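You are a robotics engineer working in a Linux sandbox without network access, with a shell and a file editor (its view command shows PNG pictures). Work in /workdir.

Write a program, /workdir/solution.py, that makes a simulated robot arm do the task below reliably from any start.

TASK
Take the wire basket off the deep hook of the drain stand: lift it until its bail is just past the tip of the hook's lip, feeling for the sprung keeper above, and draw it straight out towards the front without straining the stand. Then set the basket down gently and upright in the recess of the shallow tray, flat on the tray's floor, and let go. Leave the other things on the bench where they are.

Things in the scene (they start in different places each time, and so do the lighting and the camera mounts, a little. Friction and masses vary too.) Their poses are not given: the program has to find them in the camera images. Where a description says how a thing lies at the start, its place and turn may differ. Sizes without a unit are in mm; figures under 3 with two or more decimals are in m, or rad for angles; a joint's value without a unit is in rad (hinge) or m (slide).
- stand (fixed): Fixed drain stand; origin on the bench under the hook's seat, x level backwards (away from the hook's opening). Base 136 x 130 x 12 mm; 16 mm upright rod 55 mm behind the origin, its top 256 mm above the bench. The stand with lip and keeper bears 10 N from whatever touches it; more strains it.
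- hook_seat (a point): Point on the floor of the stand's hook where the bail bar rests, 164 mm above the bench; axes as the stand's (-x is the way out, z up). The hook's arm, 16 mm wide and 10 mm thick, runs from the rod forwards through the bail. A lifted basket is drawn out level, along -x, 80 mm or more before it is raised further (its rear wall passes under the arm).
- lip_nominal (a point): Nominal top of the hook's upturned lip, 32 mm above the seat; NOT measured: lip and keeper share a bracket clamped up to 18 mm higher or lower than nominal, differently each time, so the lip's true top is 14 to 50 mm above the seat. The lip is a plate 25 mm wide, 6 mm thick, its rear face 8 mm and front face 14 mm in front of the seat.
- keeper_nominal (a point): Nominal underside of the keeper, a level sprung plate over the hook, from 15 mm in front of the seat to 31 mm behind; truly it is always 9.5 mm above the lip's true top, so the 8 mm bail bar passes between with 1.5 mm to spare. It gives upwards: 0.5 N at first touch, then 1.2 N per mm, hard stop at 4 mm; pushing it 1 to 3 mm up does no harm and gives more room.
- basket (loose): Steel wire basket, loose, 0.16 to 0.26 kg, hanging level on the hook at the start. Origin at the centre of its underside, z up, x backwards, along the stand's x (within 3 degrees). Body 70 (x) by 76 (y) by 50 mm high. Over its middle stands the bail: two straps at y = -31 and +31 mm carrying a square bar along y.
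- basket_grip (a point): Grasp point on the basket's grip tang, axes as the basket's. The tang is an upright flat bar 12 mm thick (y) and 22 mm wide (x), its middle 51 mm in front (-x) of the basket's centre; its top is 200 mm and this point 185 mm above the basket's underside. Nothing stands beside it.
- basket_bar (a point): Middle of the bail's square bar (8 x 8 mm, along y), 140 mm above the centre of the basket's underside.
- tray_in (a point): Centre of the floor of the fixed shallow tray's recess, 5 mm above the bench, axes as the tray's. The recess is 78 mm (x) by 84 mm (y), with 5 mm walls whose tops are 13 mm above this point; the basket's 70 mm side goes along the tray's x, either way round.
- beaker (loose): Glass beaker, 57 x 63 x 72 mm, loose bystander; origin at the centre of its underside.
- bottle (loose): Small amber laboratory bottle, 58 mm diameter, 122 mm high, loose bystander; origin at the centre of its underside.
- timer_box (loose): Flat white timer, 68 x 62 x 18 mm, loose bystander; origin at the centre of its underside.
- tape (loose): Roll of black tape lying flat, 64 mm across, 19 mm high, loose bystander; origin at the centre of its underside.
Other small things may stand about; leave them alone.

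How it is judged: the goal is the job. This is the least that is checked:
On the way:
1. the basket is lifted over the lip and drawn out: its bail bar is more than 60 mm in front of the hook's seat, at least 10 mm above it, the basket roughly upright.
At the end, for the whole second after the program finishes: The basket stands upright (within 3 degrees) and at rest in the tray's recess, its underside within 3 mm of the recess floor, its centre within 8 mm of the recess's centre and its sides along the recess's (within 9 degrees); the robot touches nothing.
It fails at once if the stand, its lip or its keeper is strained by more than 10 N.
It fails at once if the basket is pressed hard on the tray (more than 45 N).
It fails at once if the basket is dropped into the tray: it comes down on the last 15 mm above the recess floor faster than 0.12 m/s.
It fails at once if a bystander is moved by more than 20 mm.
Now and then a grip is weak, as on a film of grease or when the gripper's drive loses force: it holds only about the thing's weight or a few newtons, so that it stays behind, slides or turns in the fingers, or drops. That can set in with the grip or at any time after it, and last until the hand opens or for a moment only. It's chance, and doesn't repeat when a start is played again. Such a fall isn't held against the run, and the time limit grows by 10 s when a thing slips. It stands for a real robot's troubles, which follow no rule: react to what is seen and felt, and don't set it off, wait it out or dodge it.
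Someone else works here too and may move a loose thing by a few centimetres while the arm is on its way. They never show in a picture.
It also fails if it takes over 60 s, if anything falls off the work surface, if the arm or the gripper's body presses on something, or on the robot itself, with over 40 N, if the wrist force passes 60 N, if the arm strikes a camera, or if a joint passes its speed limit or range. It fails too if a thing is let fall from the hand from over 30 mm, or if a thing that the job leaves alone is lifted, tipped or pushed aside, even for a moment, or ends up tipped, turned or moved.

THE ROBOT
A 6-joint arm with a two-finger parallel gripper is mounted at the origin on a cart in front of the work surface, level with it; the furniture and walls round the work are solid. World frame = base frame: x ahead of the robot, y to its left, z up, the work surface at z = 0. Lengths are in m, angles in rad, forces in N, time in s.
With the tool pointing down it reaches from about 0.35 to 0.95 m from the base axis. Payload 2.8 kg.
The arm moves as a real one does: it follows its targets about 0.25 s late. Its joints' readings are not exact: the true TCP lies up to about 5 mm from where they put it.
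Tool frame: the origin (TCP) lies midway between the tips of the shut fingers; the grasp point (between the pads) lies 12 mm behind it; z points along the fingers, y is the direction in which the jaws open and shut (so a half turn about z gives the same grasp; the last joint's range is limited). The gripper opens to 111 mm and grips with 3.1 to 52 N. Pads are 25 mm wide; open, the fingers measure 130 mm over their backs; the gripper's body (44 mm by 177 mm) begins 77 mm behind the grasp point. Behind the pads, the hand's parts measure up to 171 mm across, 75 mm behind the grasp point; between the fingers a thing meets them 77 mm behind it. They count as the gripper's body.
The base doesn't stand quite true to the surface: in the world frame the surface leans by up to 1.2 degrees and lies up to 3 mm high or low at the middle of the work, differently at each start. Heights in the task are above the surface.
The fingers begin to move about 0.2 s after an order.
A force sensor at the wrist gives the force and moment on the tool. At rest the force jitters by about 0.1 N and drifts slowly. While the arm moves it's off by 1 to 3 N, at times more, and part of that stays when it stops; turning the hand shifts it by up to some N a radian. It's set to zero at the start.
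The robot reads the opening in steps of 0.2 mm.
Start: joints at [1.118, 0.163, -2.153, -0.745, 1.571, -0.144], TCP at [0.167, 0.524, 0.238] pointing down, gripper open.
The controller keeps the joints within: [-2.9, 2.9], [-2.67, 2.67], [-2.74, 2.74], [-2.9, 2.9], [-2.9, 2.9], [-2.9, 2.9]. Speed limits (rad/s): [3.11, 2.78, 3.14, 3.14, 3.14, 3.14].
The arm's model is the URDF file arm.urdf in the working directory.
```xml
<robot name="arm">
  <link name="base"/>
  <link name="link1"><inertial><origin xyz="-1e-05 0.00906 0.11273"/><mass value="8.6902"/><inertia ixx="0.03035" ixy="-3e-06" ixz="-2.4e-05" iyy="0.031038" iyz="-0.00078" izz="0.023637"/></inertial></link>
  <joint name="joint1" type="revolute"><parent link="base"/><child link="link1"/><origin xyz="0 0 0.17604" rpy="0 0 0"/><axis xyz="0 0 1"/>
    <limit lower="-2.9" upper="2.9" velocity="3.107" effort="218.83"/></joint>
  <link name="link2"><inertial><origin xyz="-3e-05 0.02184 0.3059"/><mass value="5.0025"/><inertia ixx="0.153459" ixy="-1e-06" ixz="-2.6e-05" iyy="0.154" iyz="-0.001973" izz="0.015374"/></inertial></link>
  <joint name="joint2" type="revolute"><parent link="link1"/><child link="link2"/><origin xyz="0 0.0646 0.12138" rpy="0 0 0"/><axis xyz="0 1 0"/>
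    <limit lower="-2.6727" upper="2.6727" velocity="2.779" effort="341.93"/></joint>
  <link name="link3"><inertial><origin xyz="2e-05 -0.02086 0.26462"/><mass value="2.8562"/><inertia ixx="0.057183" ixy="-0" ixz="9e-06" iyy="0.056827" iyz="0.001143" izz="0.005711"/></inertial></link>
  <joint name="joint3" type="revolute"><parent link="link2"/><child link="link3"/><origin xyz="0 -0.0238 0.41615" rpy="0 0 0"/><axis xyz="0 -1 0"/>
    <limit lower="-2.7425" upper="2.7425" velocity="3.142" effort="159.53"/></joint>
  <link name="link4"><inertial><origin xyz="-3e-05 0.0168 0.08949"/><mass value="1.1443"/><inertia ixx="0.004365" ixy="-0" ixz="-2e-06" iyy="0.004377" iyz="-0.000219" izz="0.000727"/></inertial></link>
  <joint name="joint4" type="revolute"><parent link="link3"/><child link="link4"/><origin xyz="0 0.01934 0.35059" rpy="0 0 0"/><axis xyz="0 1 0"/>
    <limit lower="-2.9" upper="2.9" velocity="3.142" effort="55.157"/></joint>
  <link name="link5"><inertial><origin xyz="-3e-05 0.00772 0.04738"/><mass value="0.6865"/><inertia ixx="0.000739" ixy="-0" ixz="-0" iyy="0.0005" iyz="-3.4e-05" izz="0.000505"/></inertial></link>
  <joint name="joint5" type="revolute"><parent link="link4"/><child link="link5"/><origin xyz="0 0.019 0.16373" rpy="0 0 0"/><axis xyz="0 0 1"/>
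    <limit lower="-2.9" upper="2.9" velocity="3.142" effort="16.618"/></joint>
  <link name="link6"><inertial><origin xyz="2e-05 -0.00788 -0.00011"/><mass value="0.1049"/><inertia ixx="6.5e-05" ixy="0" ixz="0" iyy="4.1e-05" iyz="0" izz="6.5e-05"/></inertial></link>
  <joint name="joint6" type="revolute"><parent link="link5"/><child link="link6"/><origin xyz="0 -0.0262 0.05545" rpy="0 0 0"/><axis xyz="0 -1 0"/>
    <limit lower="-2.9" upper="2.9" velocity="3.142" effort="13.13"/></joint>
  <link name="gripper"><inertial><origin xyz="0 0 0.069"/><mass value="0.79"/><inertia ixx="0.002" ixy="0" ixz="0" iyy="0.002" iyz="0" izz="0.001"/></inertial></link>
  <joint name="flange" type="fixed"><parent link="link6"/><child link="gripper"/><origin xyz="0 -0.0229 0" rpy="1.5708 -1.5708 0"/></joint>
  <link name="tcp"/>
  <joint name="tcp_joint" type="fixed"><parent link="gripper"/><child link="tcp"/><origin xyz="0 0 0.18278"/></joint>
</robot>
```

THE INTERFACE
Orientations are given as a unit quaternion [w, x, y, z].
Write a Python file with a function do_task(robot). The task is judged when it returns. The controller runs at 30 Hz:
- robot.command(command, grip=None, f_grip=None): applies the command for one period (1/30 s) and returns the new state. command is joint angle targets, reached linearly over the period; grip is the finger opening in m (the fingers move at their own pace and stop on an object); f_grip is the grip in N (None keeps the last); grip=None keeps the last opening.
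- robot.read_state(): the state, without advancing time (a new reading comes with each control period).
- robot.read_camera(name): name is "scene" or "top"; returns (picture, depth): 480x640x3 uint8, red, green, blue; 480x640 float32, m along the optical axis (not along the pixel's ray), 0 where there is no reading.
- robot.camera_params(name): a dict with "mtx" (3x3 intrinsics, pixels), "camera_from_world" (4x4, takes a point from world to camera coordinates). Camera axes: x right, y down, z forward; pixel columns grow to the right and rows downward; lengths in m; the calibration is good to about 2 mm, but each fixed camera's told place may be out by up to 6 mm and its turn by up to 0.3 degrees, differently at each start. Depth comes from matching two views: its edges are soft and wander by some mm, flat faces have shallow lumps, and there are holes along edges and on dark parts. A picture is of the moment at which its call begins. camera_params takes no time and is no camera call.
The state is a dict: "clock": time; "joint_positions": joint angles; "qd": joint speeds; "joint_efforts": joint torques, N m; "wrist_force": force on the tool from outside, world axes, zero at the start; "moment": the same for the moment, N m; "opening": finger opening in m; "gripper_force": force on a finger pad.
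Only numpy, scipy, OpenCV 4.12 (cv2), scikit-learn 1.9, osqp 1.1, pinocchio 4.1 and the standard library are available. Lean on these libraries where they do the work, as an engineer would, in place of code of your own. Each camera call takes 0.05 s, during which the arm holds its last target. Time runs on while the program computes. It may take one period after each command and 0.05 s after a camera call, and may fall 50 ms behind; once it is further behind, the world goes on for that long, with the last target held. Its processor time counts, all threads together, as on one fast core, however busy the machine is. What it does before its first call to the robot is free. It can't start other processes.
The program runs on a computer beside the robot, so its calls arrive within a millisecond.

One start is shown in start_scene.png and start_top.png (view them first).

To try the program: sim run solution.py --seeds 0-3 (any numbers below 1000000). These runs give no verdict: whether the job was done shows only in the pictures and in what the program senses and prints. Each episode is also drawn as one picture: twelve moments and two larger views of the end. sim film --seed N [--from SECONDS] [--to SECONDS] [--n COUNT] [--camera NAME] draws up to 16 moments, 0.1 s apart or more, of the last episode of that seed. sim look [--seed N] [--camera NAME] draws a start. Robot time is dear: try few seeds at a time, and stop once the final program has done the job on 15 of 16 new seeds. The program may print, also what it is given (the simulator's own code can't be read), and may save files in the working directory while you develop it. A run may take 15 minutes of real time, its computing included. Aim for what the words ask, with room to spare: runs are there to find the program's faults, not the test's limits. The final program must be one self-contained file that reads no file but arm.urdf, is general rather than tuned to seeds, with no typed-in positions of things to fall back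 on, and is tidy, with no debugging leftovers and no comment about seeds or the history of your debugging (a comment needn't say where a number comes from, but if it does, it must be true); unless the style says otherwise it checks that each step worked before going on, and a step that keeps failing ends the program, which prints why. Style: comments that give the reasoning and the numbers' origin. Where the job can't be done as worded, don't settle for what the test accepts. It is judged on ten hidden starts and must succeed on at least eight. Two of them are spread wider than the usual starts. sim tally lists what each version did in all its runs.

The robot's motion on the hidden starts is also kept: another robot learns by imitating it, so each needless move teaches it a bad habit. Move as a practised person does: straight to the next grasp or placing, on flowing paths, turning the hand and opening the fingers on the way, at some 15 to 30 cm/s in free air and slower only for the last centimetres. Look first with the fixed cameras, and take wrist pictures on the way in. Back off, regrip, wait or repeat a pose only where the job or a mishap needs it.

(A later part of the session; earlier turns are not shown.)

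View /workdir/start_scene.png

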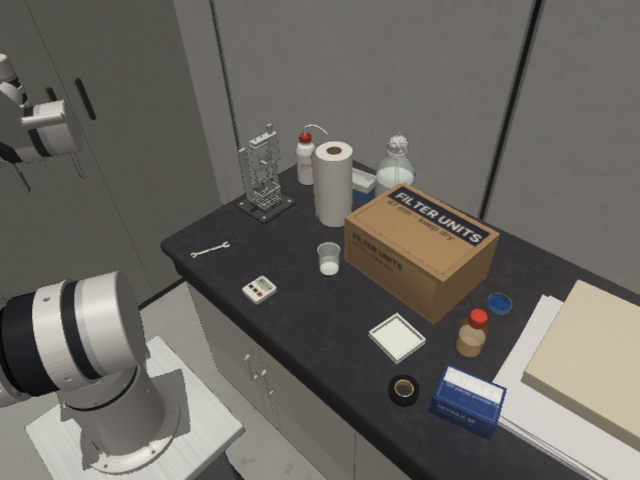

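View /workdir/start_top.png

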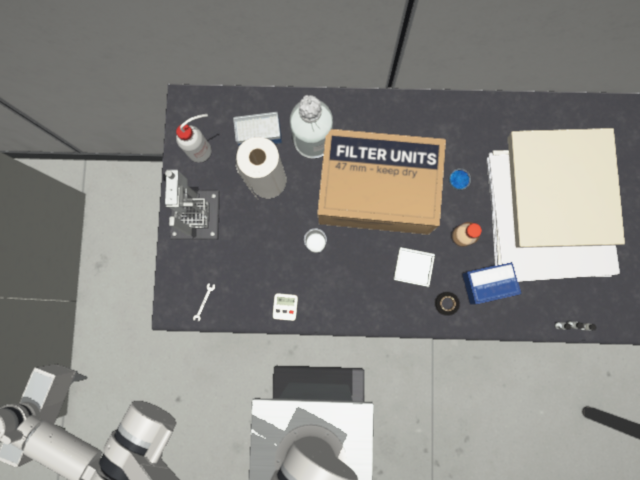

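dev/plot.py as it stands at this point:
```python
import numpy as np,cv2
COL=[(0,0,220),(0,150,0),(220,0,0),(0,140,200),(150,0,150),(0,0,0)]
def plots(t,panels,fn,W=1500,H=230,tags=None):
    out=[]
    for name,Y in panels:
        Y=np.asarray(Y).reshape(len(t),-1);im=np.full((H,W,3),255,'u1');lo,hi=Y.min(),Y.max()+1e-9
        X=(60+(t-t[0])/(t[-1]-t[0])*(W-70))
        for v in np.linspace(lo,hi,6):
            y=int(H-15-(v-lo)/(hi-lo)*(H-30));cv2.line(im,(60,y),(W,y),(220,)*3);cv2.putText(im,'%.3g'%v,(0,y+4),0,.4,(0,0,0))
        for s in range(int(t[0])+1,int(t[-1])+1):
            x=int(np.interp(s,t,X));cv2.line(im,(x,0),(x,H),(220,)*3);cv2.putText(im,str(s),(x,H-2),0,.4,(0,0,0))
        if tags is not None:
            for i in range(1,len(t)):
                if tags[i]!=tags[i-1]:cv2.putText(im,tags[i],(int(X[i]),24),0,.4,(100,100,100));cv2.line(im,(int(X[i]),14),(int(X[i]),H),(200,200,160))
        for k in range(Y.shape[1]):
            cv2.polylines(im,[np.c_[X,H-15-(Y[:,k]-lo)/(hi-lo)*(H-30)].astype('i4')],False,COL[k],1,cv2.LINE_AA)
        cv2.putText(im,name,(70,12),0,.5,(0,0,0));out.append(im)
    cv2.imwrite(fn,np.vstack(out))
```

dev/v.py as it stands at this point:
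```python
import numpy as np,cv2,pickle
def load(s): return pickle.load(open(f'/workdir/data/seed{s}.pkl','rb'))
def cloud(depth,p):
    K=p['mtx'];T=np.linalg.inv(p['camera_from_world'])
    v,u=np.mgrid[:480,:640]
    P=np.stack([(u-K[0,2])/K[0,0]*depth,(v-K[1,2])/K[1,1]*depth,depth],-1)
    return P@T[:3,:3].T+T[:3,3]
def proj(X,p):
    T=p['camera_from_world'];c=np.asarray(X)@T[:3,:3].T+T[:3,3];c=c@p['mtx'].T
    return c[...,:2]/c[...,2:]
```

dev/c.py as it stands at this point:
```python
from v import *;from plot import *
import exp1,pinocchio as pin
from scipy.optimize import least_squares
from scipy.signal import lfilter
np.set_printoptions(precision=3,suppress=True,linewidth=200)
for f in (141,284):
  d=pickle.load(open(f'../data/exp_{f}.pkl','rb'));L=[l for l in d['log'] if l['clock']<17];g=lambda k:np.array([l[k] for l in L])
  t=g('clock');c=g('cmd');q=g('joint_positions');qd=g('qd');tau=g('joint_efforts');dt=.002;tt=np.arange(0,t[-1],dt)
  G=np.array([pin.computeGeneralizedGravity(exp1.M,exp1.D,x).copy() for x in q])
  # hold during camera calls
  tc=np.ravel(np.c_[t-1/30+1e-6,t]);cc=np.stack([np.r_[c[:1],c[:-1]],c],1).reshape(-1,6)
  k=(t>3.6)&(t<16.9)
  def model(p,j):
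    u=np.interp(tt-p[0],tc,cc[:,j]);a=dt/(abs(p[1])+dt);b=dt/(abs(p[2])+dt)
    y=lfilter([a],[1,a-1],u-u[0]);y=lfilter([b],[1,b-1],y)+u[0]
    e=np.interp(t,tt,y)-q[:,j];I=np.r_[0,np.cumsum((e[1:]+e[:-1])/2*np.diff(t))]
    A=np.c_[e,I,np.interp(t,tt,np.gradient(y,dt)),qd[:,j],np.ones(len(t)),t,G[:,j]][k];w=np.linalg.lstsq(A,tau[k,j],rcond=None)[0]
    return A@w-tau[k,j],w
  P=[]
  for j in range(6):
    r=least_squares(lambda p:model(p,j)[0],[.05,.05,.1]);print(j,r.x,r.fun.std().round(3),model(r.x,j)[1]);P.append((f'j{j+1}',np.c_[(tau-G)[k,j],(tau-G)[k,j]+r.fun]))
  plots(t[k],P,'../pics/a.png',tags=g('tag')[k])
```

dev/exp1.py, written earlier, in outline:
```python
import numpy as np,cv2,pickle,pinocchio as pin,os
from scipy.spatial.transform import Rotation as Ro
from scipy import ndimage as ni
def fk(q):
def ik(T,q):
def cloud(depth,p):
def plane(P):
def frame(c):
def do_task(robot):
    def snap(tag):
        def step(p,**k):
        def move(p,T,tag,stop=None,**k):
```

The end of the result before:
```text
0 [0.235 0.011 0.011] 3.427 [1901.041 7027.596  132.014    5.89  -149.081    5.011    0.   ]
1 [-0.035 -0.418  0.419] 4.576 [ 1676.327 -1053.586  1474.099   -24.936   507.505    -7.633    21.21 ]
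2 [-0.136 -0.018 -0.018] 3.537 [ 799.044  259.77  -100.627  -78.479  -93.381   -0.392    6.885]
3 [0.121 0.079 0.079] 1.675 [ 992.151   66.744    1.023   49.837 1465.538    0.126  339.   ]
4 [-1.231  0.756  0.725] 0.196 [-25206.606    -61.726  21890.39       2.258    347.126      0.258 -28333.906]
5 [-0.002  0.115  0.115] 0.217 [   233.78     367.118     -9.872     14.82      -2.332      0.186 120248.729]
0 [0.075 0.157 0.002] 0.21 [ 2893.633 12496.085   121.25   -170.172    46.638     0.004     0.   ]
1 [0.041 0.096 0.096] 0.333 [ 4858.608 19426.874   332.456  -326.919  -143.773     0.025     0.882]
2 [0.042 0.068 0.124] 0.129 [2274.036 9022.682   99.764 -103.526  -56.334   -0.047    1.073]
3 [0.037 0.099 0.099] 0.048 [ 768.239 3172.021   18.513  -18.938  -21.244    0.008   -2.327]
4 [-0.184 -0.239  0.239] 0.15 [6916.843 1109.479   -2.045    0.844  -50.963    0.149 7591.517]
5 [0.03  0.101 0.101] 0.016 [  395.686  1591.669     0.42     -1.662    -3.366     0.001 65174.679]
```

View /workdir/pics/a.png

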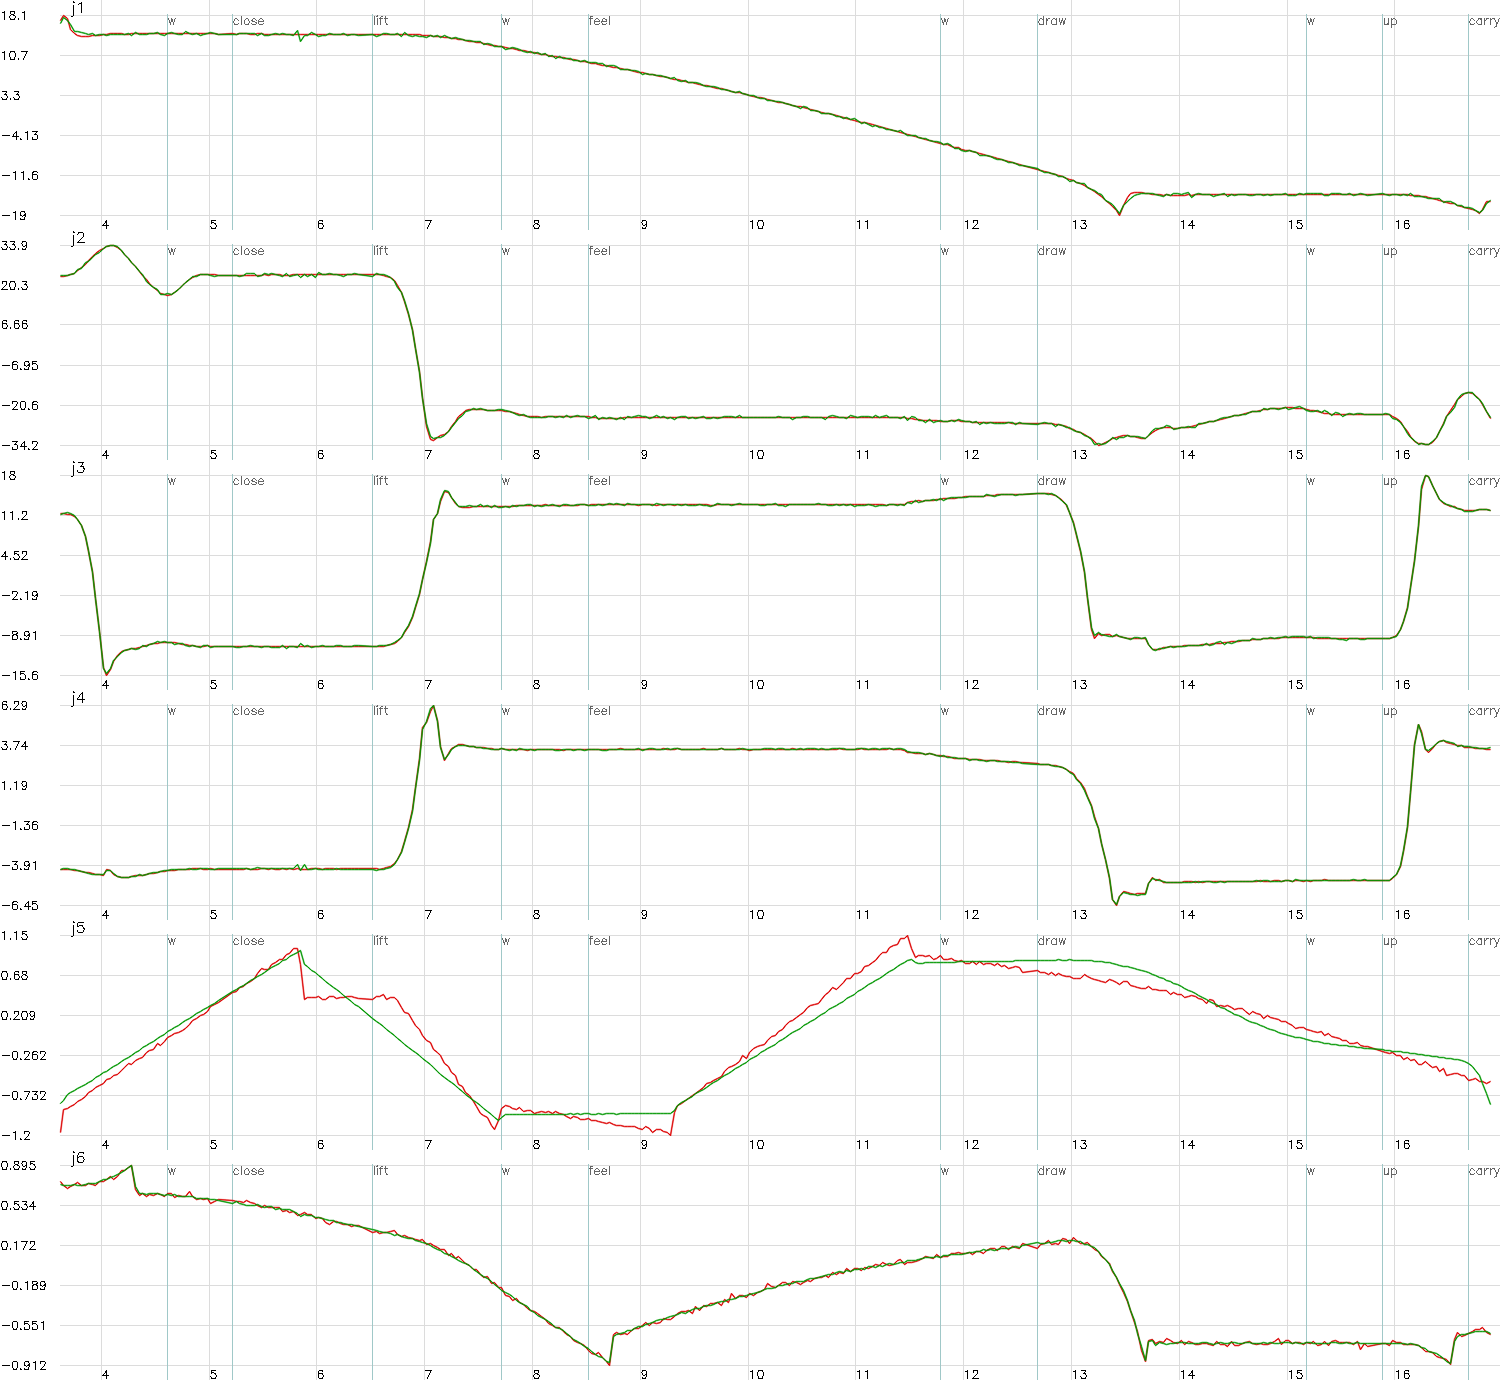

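```bash
cd /workdir/dev; cat > vis.py <<'E'
import numpy as np, cv2, itertools
from scipy.spatial.transform import Rotation

def pose(xyz=(0, 0, 0), yaw=0.0):
    T = np.eye(4)
    c, s = np.cos(yaw), np.sin(yaw)
    T[:2, :2] = [[c, -s], [s, c]]
    T[:3, 3] = xyz
    return T
def apply(T, points):
    return points @ T[:3, :3].T + T[:3, 3]
def yaw_of(T):
    return np.arctan2(T[1, 0], T[0, 0])

class Shape:
    def __init__(self, boxes, step=5.0, frames=()):
        self.boxes = np.array(boxes, float).reshape(-1, 3, 2) / 1000
        step /= 1000
        faces, edges = [], []
        eye = np.eye(3)
        for box in self.boxes:
            ticks = []
            for lo, hi in box:
                n = max(1, round((hi - lo) / step))
                ticks.append(lo + (np.arange(n) + 0.5) * (hi - lo) / n)
            for a in range(3):
                b, c = (a + 1) % 3, (a + 2) % 3
                for side in (0, 1):
                    for u, v in itertools.product(ticks[b], ticks[c]):
                        faces.append([box[a, side] * eye[a] + u * eye[b] + v * eye[c], (2 * side - 1) * eye[a]])
                for i, j in itertools.product((0, 1), repeat=2):
                    for u in ticks[a]:
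                        edges.append([u * eye[a] + box[b, i] * eye[b] + box[c, j] * eye[c], eye[a]])
        self.faces, self.edges = np.array(faces), np.array(edges)

    def hidden(self, points, eye):
        ray = eye - points
        ray /= np.linalg.norm(ray, axis=1, keepdims=True)
        shrunk = self.boxes + [1e-4, -1e-4]
        t = (shrunk[None] - points[:, None, :, None]) / (ray[:, None, :, None] + 1e-12)
        enter, leave = t.min(3).max(2), t.max(3).min(2)
        return ((leave > enter) & (leave > 0)).any(1)

class View:
    def __init__(self, picture, depth, K, T):
        self.picture = picture.astype(np.float32); self.depth = depth; self.K = K; self.T = T
        self.eye = np.linalg.inv(T)[:3, 3]
    def project(self, points):
        c = apply(self.T, points)
        return c[..., :2] / c[..., 2:] * self.K[[0, 1], [0, 1]] + self.K[:2, 2], c[..., 2]
    def depth_at(self, uv):
        u = np.clip(np.rint(uv[..., 0]).astype(int), 0, 639); v = np.clip(np.rint(uv[..., 1]).astype(int), 0, 479)
        return self.depth[v, u]
    def cloud(self):
        v, u = np.mgrid[:480, :640]
        d = self.depth
        P = np.stack([(u - self.K[0, 2]) / self.K[0, 0] * d, (v - self.K[1, 2]) / self.K[1, 1] * d, d], -1)
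        P = apply(np.linalg.inv(self.T), P); P[d == 0] = np.nan
        return P
def draw(view, items, c, half=(60,75), f=6):
    uv,_=view.project(np.array(c));x0,y0=(uv-half).astype(int)
    im=cv2.warpAffine(view.picture,np.array([[f,0,-x0*f],[0,f,-y0*f]],float),(2*half[0]*f,2*half[1]*f),flags=cv2.INTER_CUBIC)
    im=(255*(np.clip(im,0,255)/255)**.7).astype('u1')[...,::-1].copy()
    for sh,T in items:
        e=sh.edges[~sh.hidden(sh.edges[:,0],apply(np.linalg.inv(T),view.eye))]
        for p in (view.project(apply(T,e[:,0]))[0]-[x0,y0])*f: cv2.circle(im,(int(p[0]*16),int(p[1]*16)),16,(0,0,255),-1,cv2.LINE_AA,4)
    return im
E
cat > d.py <<'E'
from vis import *
import pickle,exp1
from plot import COL
# hand clouds in the tool frame
pts={'scene':[],'top':[]}
for f in (141,284):
    d=pickle.load(open(f'../data/exp_{f}.pkl','rb'))
    for p in d['pics']:
        T=exp1.fk(p['s']['joint_positions'])
        for n in pts:
            v=View(*p[n],d['par'][n]['mtx'],d['par'][n]['camera_from_world'])
            Q=apply(np.linalg.inv(T),v.cloud().reshape(-1,3));Q=Q[(abs(Q[:,0])<.13)&(abs(Q[:,1])<.13)&(Q[:,2]>-.23)&(Q[:,2]<.2)]
            if f==284 and p['tag'] in('out','high','low'):pts[n].append(Q*[1,-1,-1])
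rows=[]
for n in pts:
    r=[]
    for a,b in ((0,2),(1,2),(0,1)):
        im=np.full((860,520,3),255,'u1')
        for x in range(-120,130,20): cv2.line(im,(260+2*x,0),(260+2*x,900),(220,)*3 if x else (150,150,255))
        for z in range(-200,240,20): cv2.line(im,(0,460-2*z),(520,460-2*z),(220,)*3 if z else (150,150,255))
        for i,Q in enumerate(pts[n]):
            u=(260+Q[:,a]*2000).astype(int);v=(460-Q[:,b]*2000).astype(int);im[v,u]=COL[i]
        r.append(im)
    rows.append(np.hstack(r))
cv2.imwrite('../pics/a.png',rows[0]);cv2.imwrite('../pics/b.png',rows[1])
E
python d.py
```

View /workdir/pics/a.png

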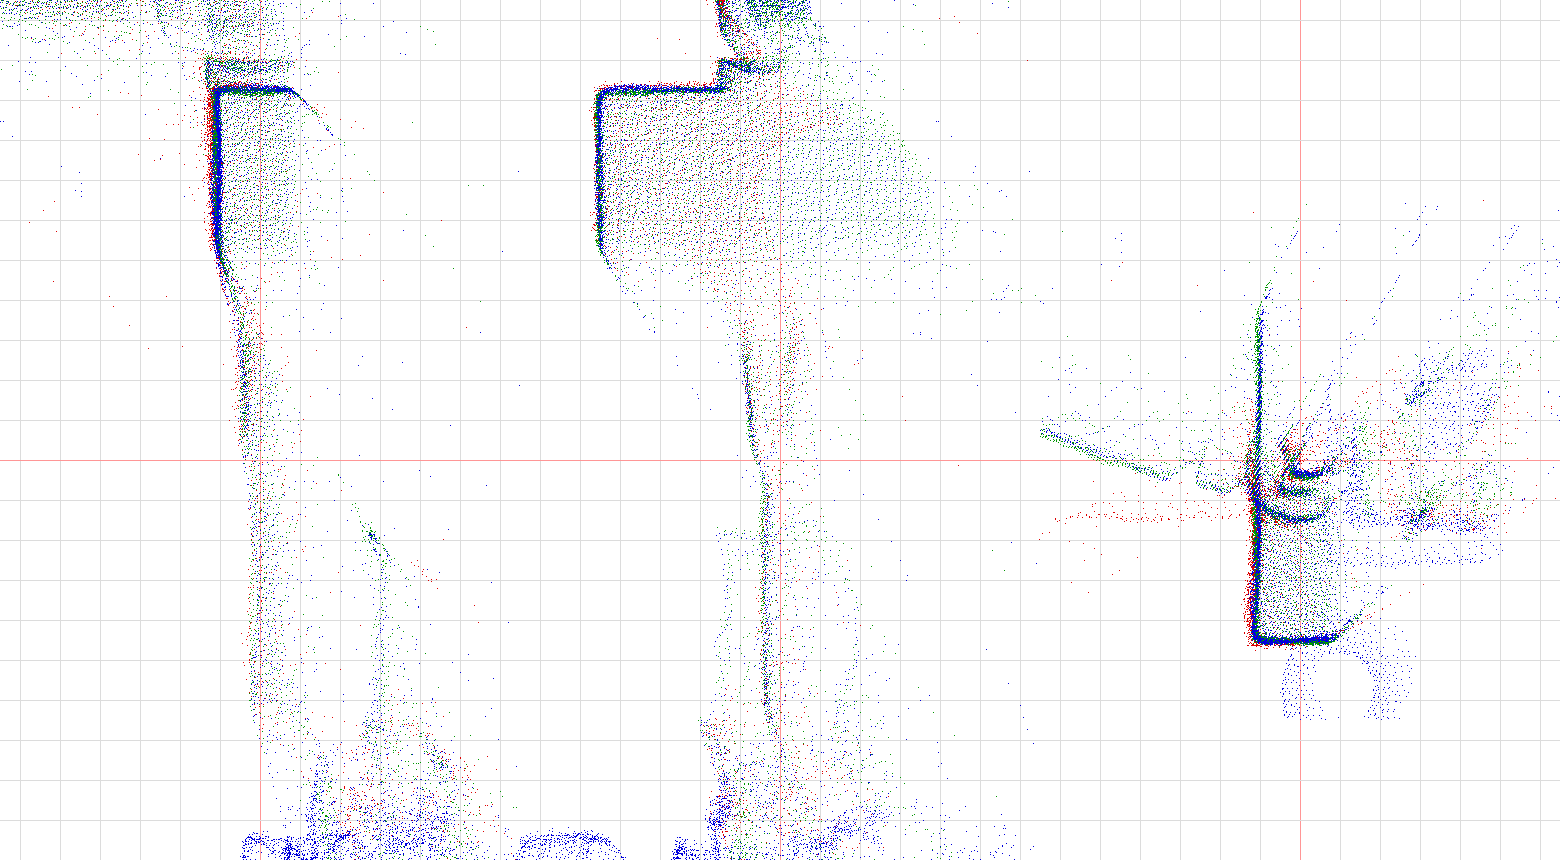

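```bash
cd /workdir/dev; cat >> vis.py <<'E'

def moved(T, step):
    D = np.eye(4)
    D[:3, :3] = Rotation.from_rotvec(step[3:]).as_matrix()
    D[:3, 3] = step[:3]
    return T @ D

def face_terms(view, shape, T, gate):
    p, n = shape.faces[:, 0], shape.faces[:, 1]
    eye = apply(np.linalg.inv(T), view.eye)
    ray = p - eye
    uv, z = view.project(apply(T, p))
    seen = view.depth_at(uv)
    facing = -(ray * n).sum(1) / np.linalg.norm(ray, axis=1)
    r = (ray * n).sum(1) * (seen / z - 1)
    ok = (facing > 0.2) & (seen > 0) & (np.abs(r) < gate) & shape.inner
    return np.c_[n, np.cross(p, n)][ok], r[ok]

def edge_terms(view, edges, T, reach):
    p, d = edges[:, 0], edges[:, 1]
    uv, z = view.project(apply(T, p))
    along = view.project(apply(T, p + 1e-3 * d))[0] - uv
    along /= np.linalg.norm(along, axis=1, keepdims=True) + 1e-9
    across = along[:, ::-1] * [1, -1]
    s = np.arange(-reach - 1, reach + 1.01, 0.5)
    grid = (uv[:, None, None] + s[:, None, None] * across[:, None, None] + np.arange(-2, 3)[:, None] * along[:, None, None]).astype(np.float32)
    prof = cv2.remap(view.picture, grid.reshape(len(p), -1, 2), None, cv2.INTER_LINEAR).reshape(len(p), len(s), 5, 3).mean(2)
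    g = np.linalg.norm(prof[:, 2:] - prof[:, :-2], axis=2); s = s[1:-1]
    peak = (g[:, 1:-1] >= g[:, :-2]) & (g[:, 1:-1] > g[:, 2:])
    merit = peak * np.sqrt(g[:, 1:-1]) * np.exp(-0.5 * (s[1:-1] / (0.7*reach)) ** 2)
    k = merit.argmax(1) + 1; i = np.arange(len(p))
    a, b, c = g[i, k - 1], g[i, k], g[i, k + 1]
    r = s[k] + 0.25 * (a - c) / np.minimum(a - 2 * b + c, -1e-6)
    G = np.stack([((view.project(apply(T, p + 1e-3 * e))[0] - uv) * across).sum(1) for e in np.eye(3)], 1) * 1e3
    seen = view.depth_at(uv)
    w = peak.any(1) * b ** 2 / (b ** 2 + 10 ** 2) * ((seen == 0) | (seen > z - 0.03))
    return np.c_[G, np.cross(p, G)], r, w

def fit(views, shape, T0, sigma, reaches=(3,3,2,2,1.5,1.5,1.5), use_edges=True, use_faces=False):
    T = T0.copy(); total = np.zeros(6); prior = np.diag(1 / np.maximum(sigma, 1e-6) ** 2)
    E = [shape.edges[~shape.hidden(shape.edges[:, 0], apply(np.linalg.inv(T), v.eye))] for v in views]
    for reach in reaches:
        H, b = prior.copy(), -prior @ total; score=[]
        for v, e in zip(views, E):
            if use_edges:
                J, r, w = edge_terms(v, e, T, reach)
                score.append(np.mean(w*(np.abs(r)<.7)))
                w = w / (1 + (r / (0.4 * reach)) ** 2) / 1.0 ** 2
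                H += J.T * w @ J; b += J.T * w @ r
            if use_faces:
                J, r = face_terms(v, shape, T, reach*.006)
                w = 1 / (1 + (r / (0.0015 * reach)) ** 2) / .004 ** 2
                H += J.T * w @ J; b += J.T * w @ r; score.append(len(r))
        step = np.linalg.solve(H, b); total += step; T = moved(T0, total)
    return T, total, np.round(score,2)
E
cat > e.py <<'E'
from vis import *
import pickle,exp1
np.set_printoptions(precision=2,suppress=True,linewidth=200)
HAND=Shape([(-22,22,-88.5,88.5,89,182.8)],step=6)
p=HAND.faces[:,0];HAND.inner=(np.minimum(p-HAND.boxes[0,:,0],HAND.boxes[0,:,1]-p)>.007).sum(1)==2
HAND.inner&=~((abs(p[:,1])<.04)&(p[:,2]>.18))
B=[(-62,-40,-6,6,40,200),(-4,4,-33,33,136,144),(-4,4,-32.5,-29.5,50,136),(-4,4,29.5,32.5,50,136)]
BASK=Shape(B+[(-35,35,-38,38,0,50)])
ims=[]
def views(d,p):
    V={}
    for n in('scene','top'):
        P=exp1.cloud(d['pics'][0][n][1],d['par'][n]);V[n]=View(*p[n],d['par'][n]['mtx'],d['par'][n]['camera_from_world']@exp1.frame(exp1.plane(P)))
    return V
if __name__=='__main__':
  for f in (284,141):
    d=pickle.load(open(f'../data/exp_{f}.pkl','rb'))
    for p in d['pics']:
        T=np.linalg.inv(d['W'])@exp1.fk(p['s']['joint_positions'])@np.diag([1,-1,-1,1])
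        if T[0,0]<0:T=T@pose(yaw=np.pi)
        V=views(d,p)
        H,tot,sc=fit([V['scene']],HAND,T,np.array([.01]*3+[.01]*3),use_edges=False,use_faces=True)
        H2,tot2,sc2=fit([V['top']],HAND,T,np.array([.01]*3+[.003]*3),use_edges=True,use_faces=True)
        print(f,p['tag'].ljust(7),(H-T)[:3,3]*1e3,np.degrees(tot[3:]),sc,'top',(H2-T)[:3,3]*1e3,np.degrees(tot2[3:]),sc2)
        if (f,p['tag']) in((284,'out'),(284,'high'),(141,'out')):
            Bp=H@pose((.051,0,-.173));B2,tot,sc=fit([V['scene']],Shape(B),Bp,np.array([.005,0,.005,0,.01,0]));print('   basket',tot*1e3,sc)
            ims.append(np.vstack([draw(V['scene'],it,apply(B2,np.array([-.02,0,.1])),(40,56),7) for it in([],[(BASK,B2),(HAND,H)])]))
  cv2.imwrite('../pics/a.png',np.hstack(ims))
E
python e.py
```

View /workdir/pics/a.png

```text
284 start   [-0.07  0.02  4.57] [-0.02 -0.    0.  ] [6] top [-3.19  2.88  5.48] [ 0.11  0.03 -0.02] [  0.36 289.  ]
284 above   [ 0.04 -2.01  4.21] [ 0.22 -0.18  0.24] [223] top [-1.84 -1.79  3.21] [ 0.06 -0.02 -0.15] [  0.32 241.  ]
284 around  [ 0.11 -2.    4.35] [-0.09 -0.19  0.22] [238] top [-1.44 -3.83  4.67] [ 0.01 -0.02 -0.17] [  0.39 254.  ]
284 closed  [-0.12 -2.18  4.73] [-0.12 -0.11  0.03] [240] top [-0.57 -3.68  4.59] [ 0.04 -0.08 -0.18] [  0.41 265.  ]
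284 keeper  [-0.37 -2.1   5.06] [ 0.   -0.19  0.17] [225] top [-1.89 -1.99  4.98] [ 0.04 -0.05 -0.16] [  0.34 263.  ]
284 out     [ 0.89 -2.38  3.67] [ 0.1  -0.3   0.02] [282] top [-0.31 -3.87  3.31] [ 0.06 -0.05 -0.03] [ 0.44 47.  ]
   basket [ 5.03 -0.   -7.33  0.    5.27  0.  ] [0.51]
284 high    [ 1.73 -1.97  1.48] [ 0.22 -0.37 -0.41] [438] top [-4.57  5.3   1.55] [-0.04 -0.09 -0.09] [ 0.64 59.  ]
   basket [  4.61  -0.    -4.09  -0.   -11.42  -0.  ] [0.4]
284 low     [ 1.22 -1.6   2.92] [ 0.09  0.02 -0.79] [427] top [-4.25  5.38  1.42] [-0.   -0.09 -0.09] [ 0.61 59.  ]
284 landed  [ 0.64 -0.97  2.35] [ 0.06  0.04 -0.53] [428] top [-4.52  5.28  0.95] [-0.03 -0.05 -0.11] [ 0.61 58.  ]
284 end     [ 2.6  -1.39  2.17] [ 0.06 -0.52 -0.69] [432] top [-4.45  5.2   1.26] [-0.05 -0.08 -0.05] [ 0.64 59.  ]
141 start   [0. 0. 0.] [0. 0. 0.] [0] top [ 6.78 -2.54  5.59] [ 0.02  0.04 -0.08] [  0.25 289.  ]
141 above   [-1.22 -4.09  2.35] [ 0.08 -0.39 -0.  ] [418] top [ 0.08 -0.39  2.71] [ 0.09  0.01 -0.07] [ 0.31 62.  ]
141 around  [-1.89 -4.4   3.15] [ 0.09 -0.21 -0.23] [396] top [ 4.17 -0.78  2.9 ] [ 0.06  0.04 -0.17] [ 0.37 63.  ]
141 closed  [-1.86 -4.02  3.57] [ 0.07  0.12 -0.23] [398] top [ 0.91 -0.81  2.86] [ 0.05  0.01 -0.  ] [ 0.32 62.  ]
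141 keeper  [-0.83 -3.3   2.72] [-0.02 -0.54  0.08] [406] top [ 1.95 -0.72  3.65] [0.07 0.02 0.03] [ 0.28 61.  ]
141 out     [-0.25 -2.11  3.6 ] [ 0.13 -0.42 -0.72] [404] top [ 4.66 -1.46  3.94] [ 0.02  0.04 -0.19] [ 0.57 59.  ]
   basket [-0.97 -0.   -5.64  0.   -4.77 -0.  ] [0.21]
```

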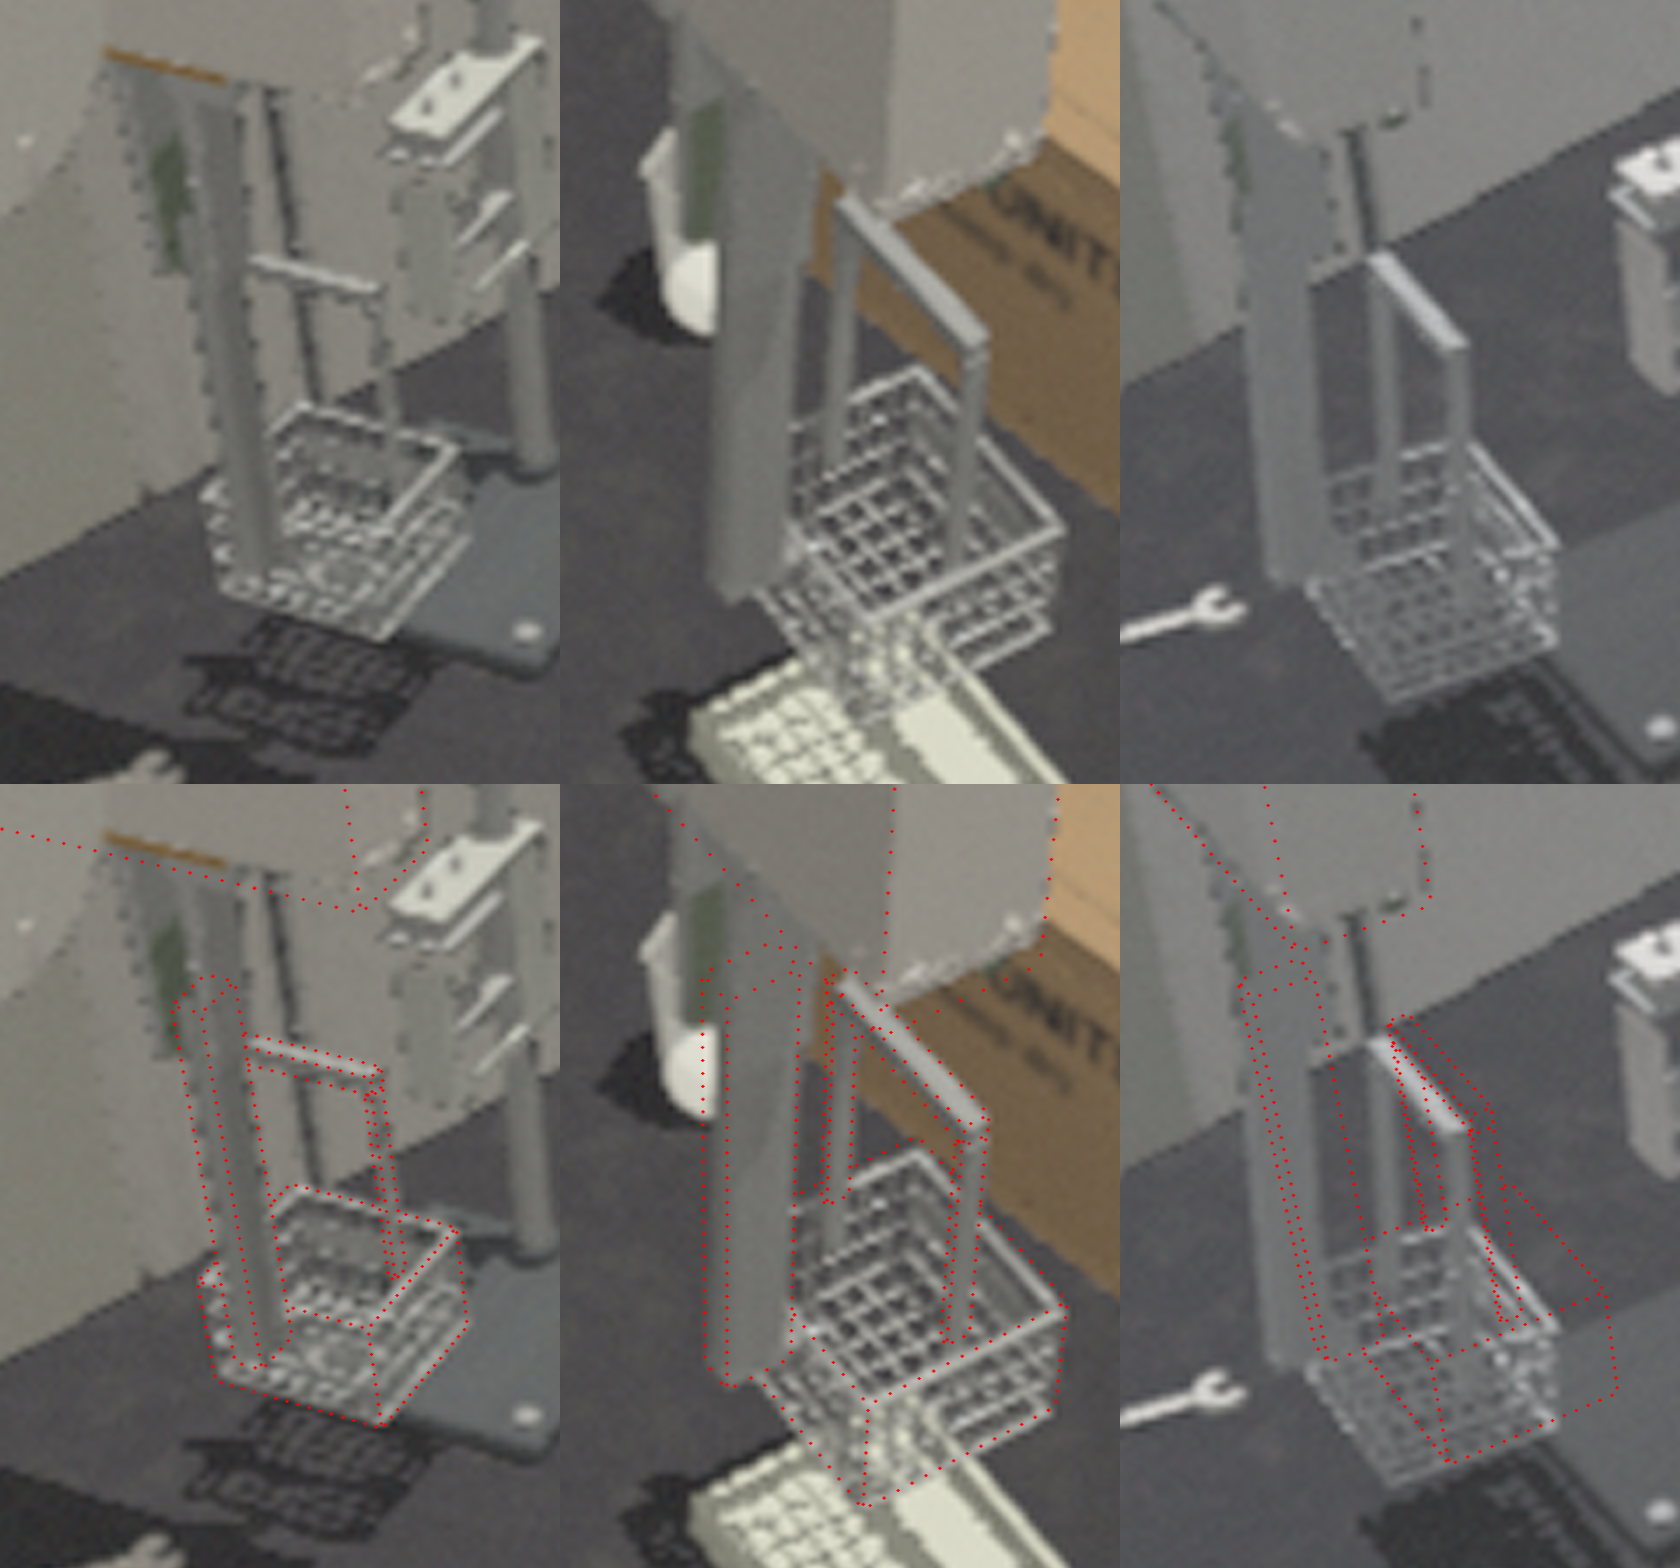

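```bash
cd /workdir/dev; cat > c.py <<'E'
from v import *;from plot import *
d=pickle.load(open('../data/exp_141.pkl','rb'));L=[l for l in d['log'] if l['clock']<16.3];g=lambda k:np.array([l[k] for l in L])
plots(g('clock'),[('F',np.clip(g('wrist_force'),-12,12)),('M',np.clip(g('moment'),-1,1)),('z',np.c_[g('p')[:,2],g('x')[:,2]]),('tau',g('joint_efforts')[:,:4]),('open',g('opening')),('gf',g('gripper_force'))],'../pics/a.png',tags=g('tag'))
E
python c.py
```

View /workdir/pics/a.png

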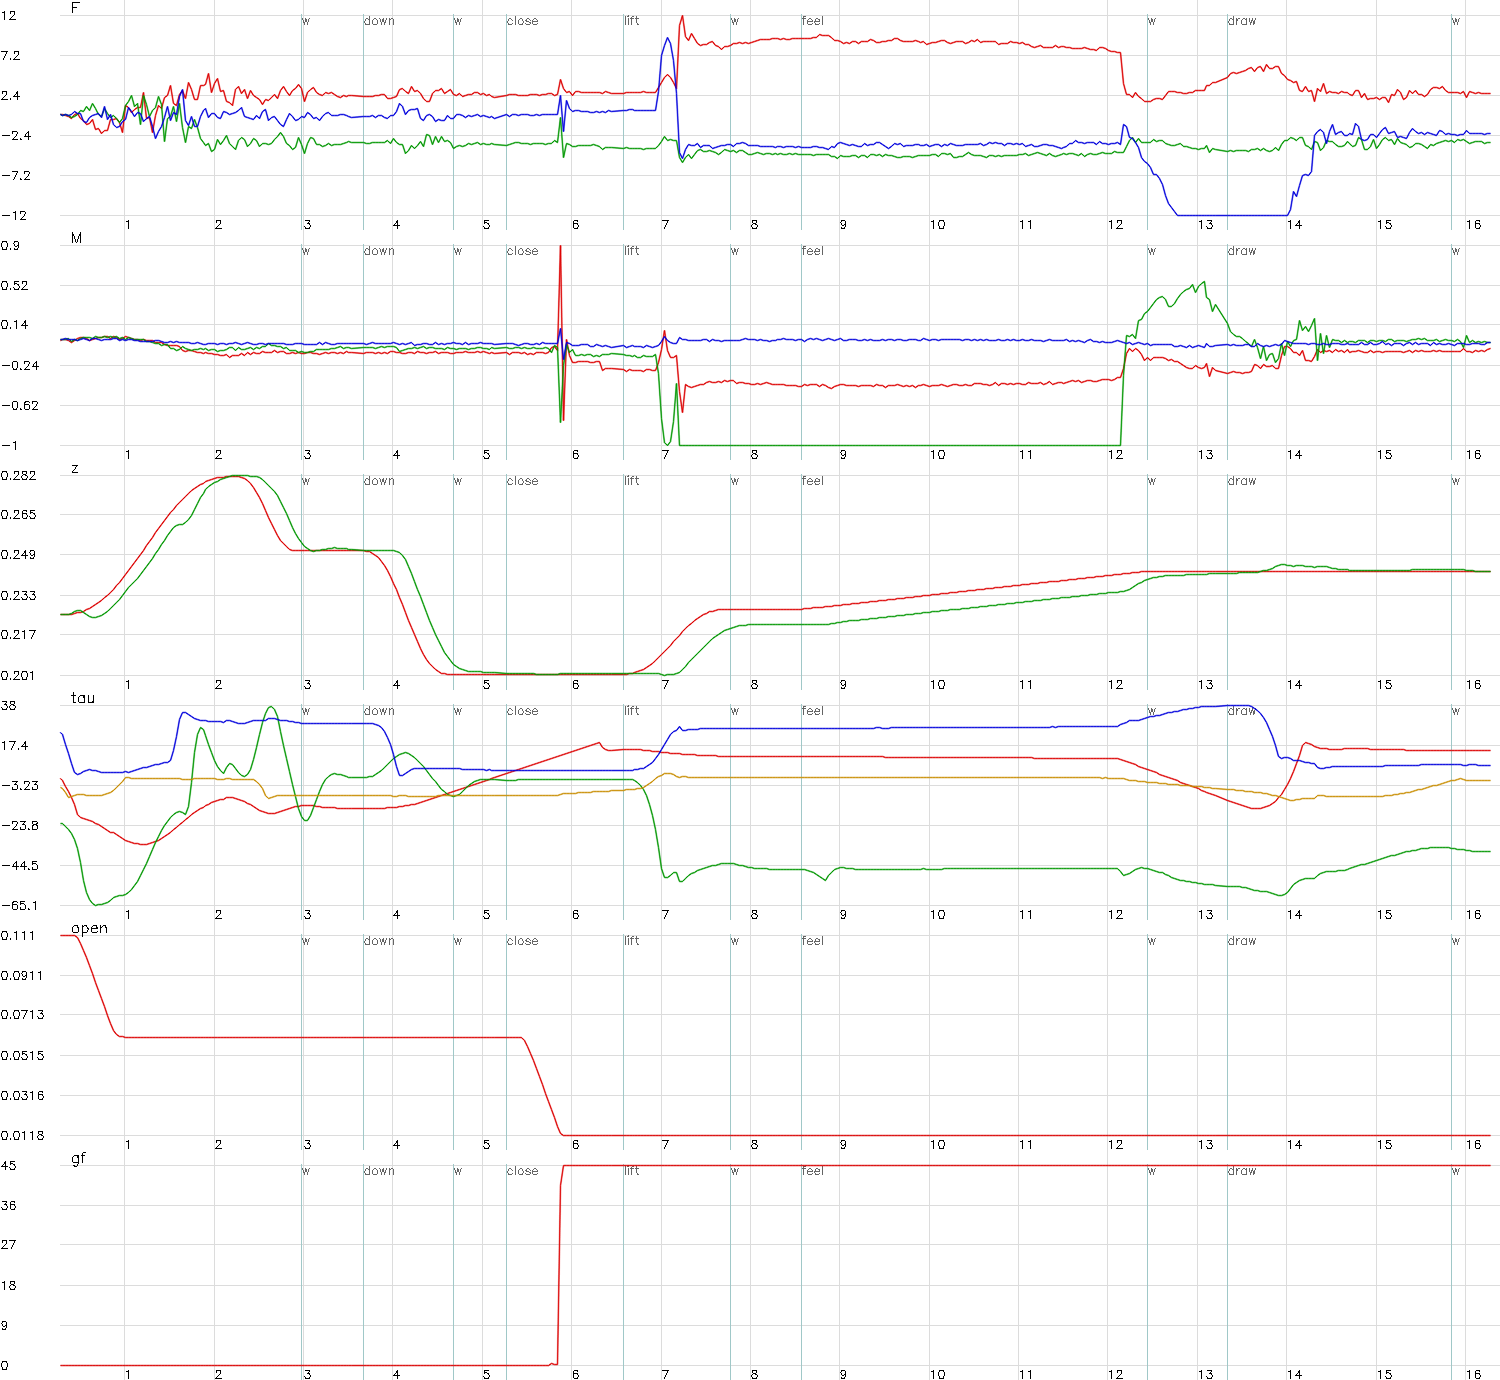

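```bash
cd /workdir/dev; cat > c.py <<'E'
from v import *;from plot import *
import exp1,pinocchio as pin
from scipy.signal import lfilter
d=pickle.load(open('../data/exp_141.pkl','rb'));L=[l for l in d['log'] if l['clock']<16.3];g=lambda k:np.array([l[k] for l in L])
t=g('clock');c=g('cmd');q=g('joint_positions');tau=g('joint_efforts');dt=.002;tt=np.arange(0,t[-1],dt)
G=np.array([pin.computeGeneralizedGravity(exp1.M,exp1.D,x).copy() for x in q])
tc=np.ravel(np.c_[t-1/30+1e-6,t]);cc=np.stack([np.r_[c[:1],c[:-1]],c],1).reshape(-1,6);P=[]
for j in range(5):
    u=np.interp(tt-.04,tc,cc[:,j]);a=dt/(.097+dt);y=lfilter([a],[1,a-1],u-u[0]);y=lfilter([a],[1,a-1],y)+u[0]
    e=np.interp(t,tt,y)-q[:,j];Kp=[2900,4860,2270,770,400][j]
    P.append((f'j{j+1} e mrad, tau, tau-Kp e',np.c_[np.clip(e*1e3,-30,30),(tau-G)[:,j],np.clip((tau-G)[:,j]-Kp*e,-40,40)]))
P.append(('err',np.clip((g('x')-g('p')[:,:3])*1e3,-8,8)))
plots(t,P,'../pics/a.png',tags=g('tag'))
E
python c.py
```

View /workdir/pics/a.png

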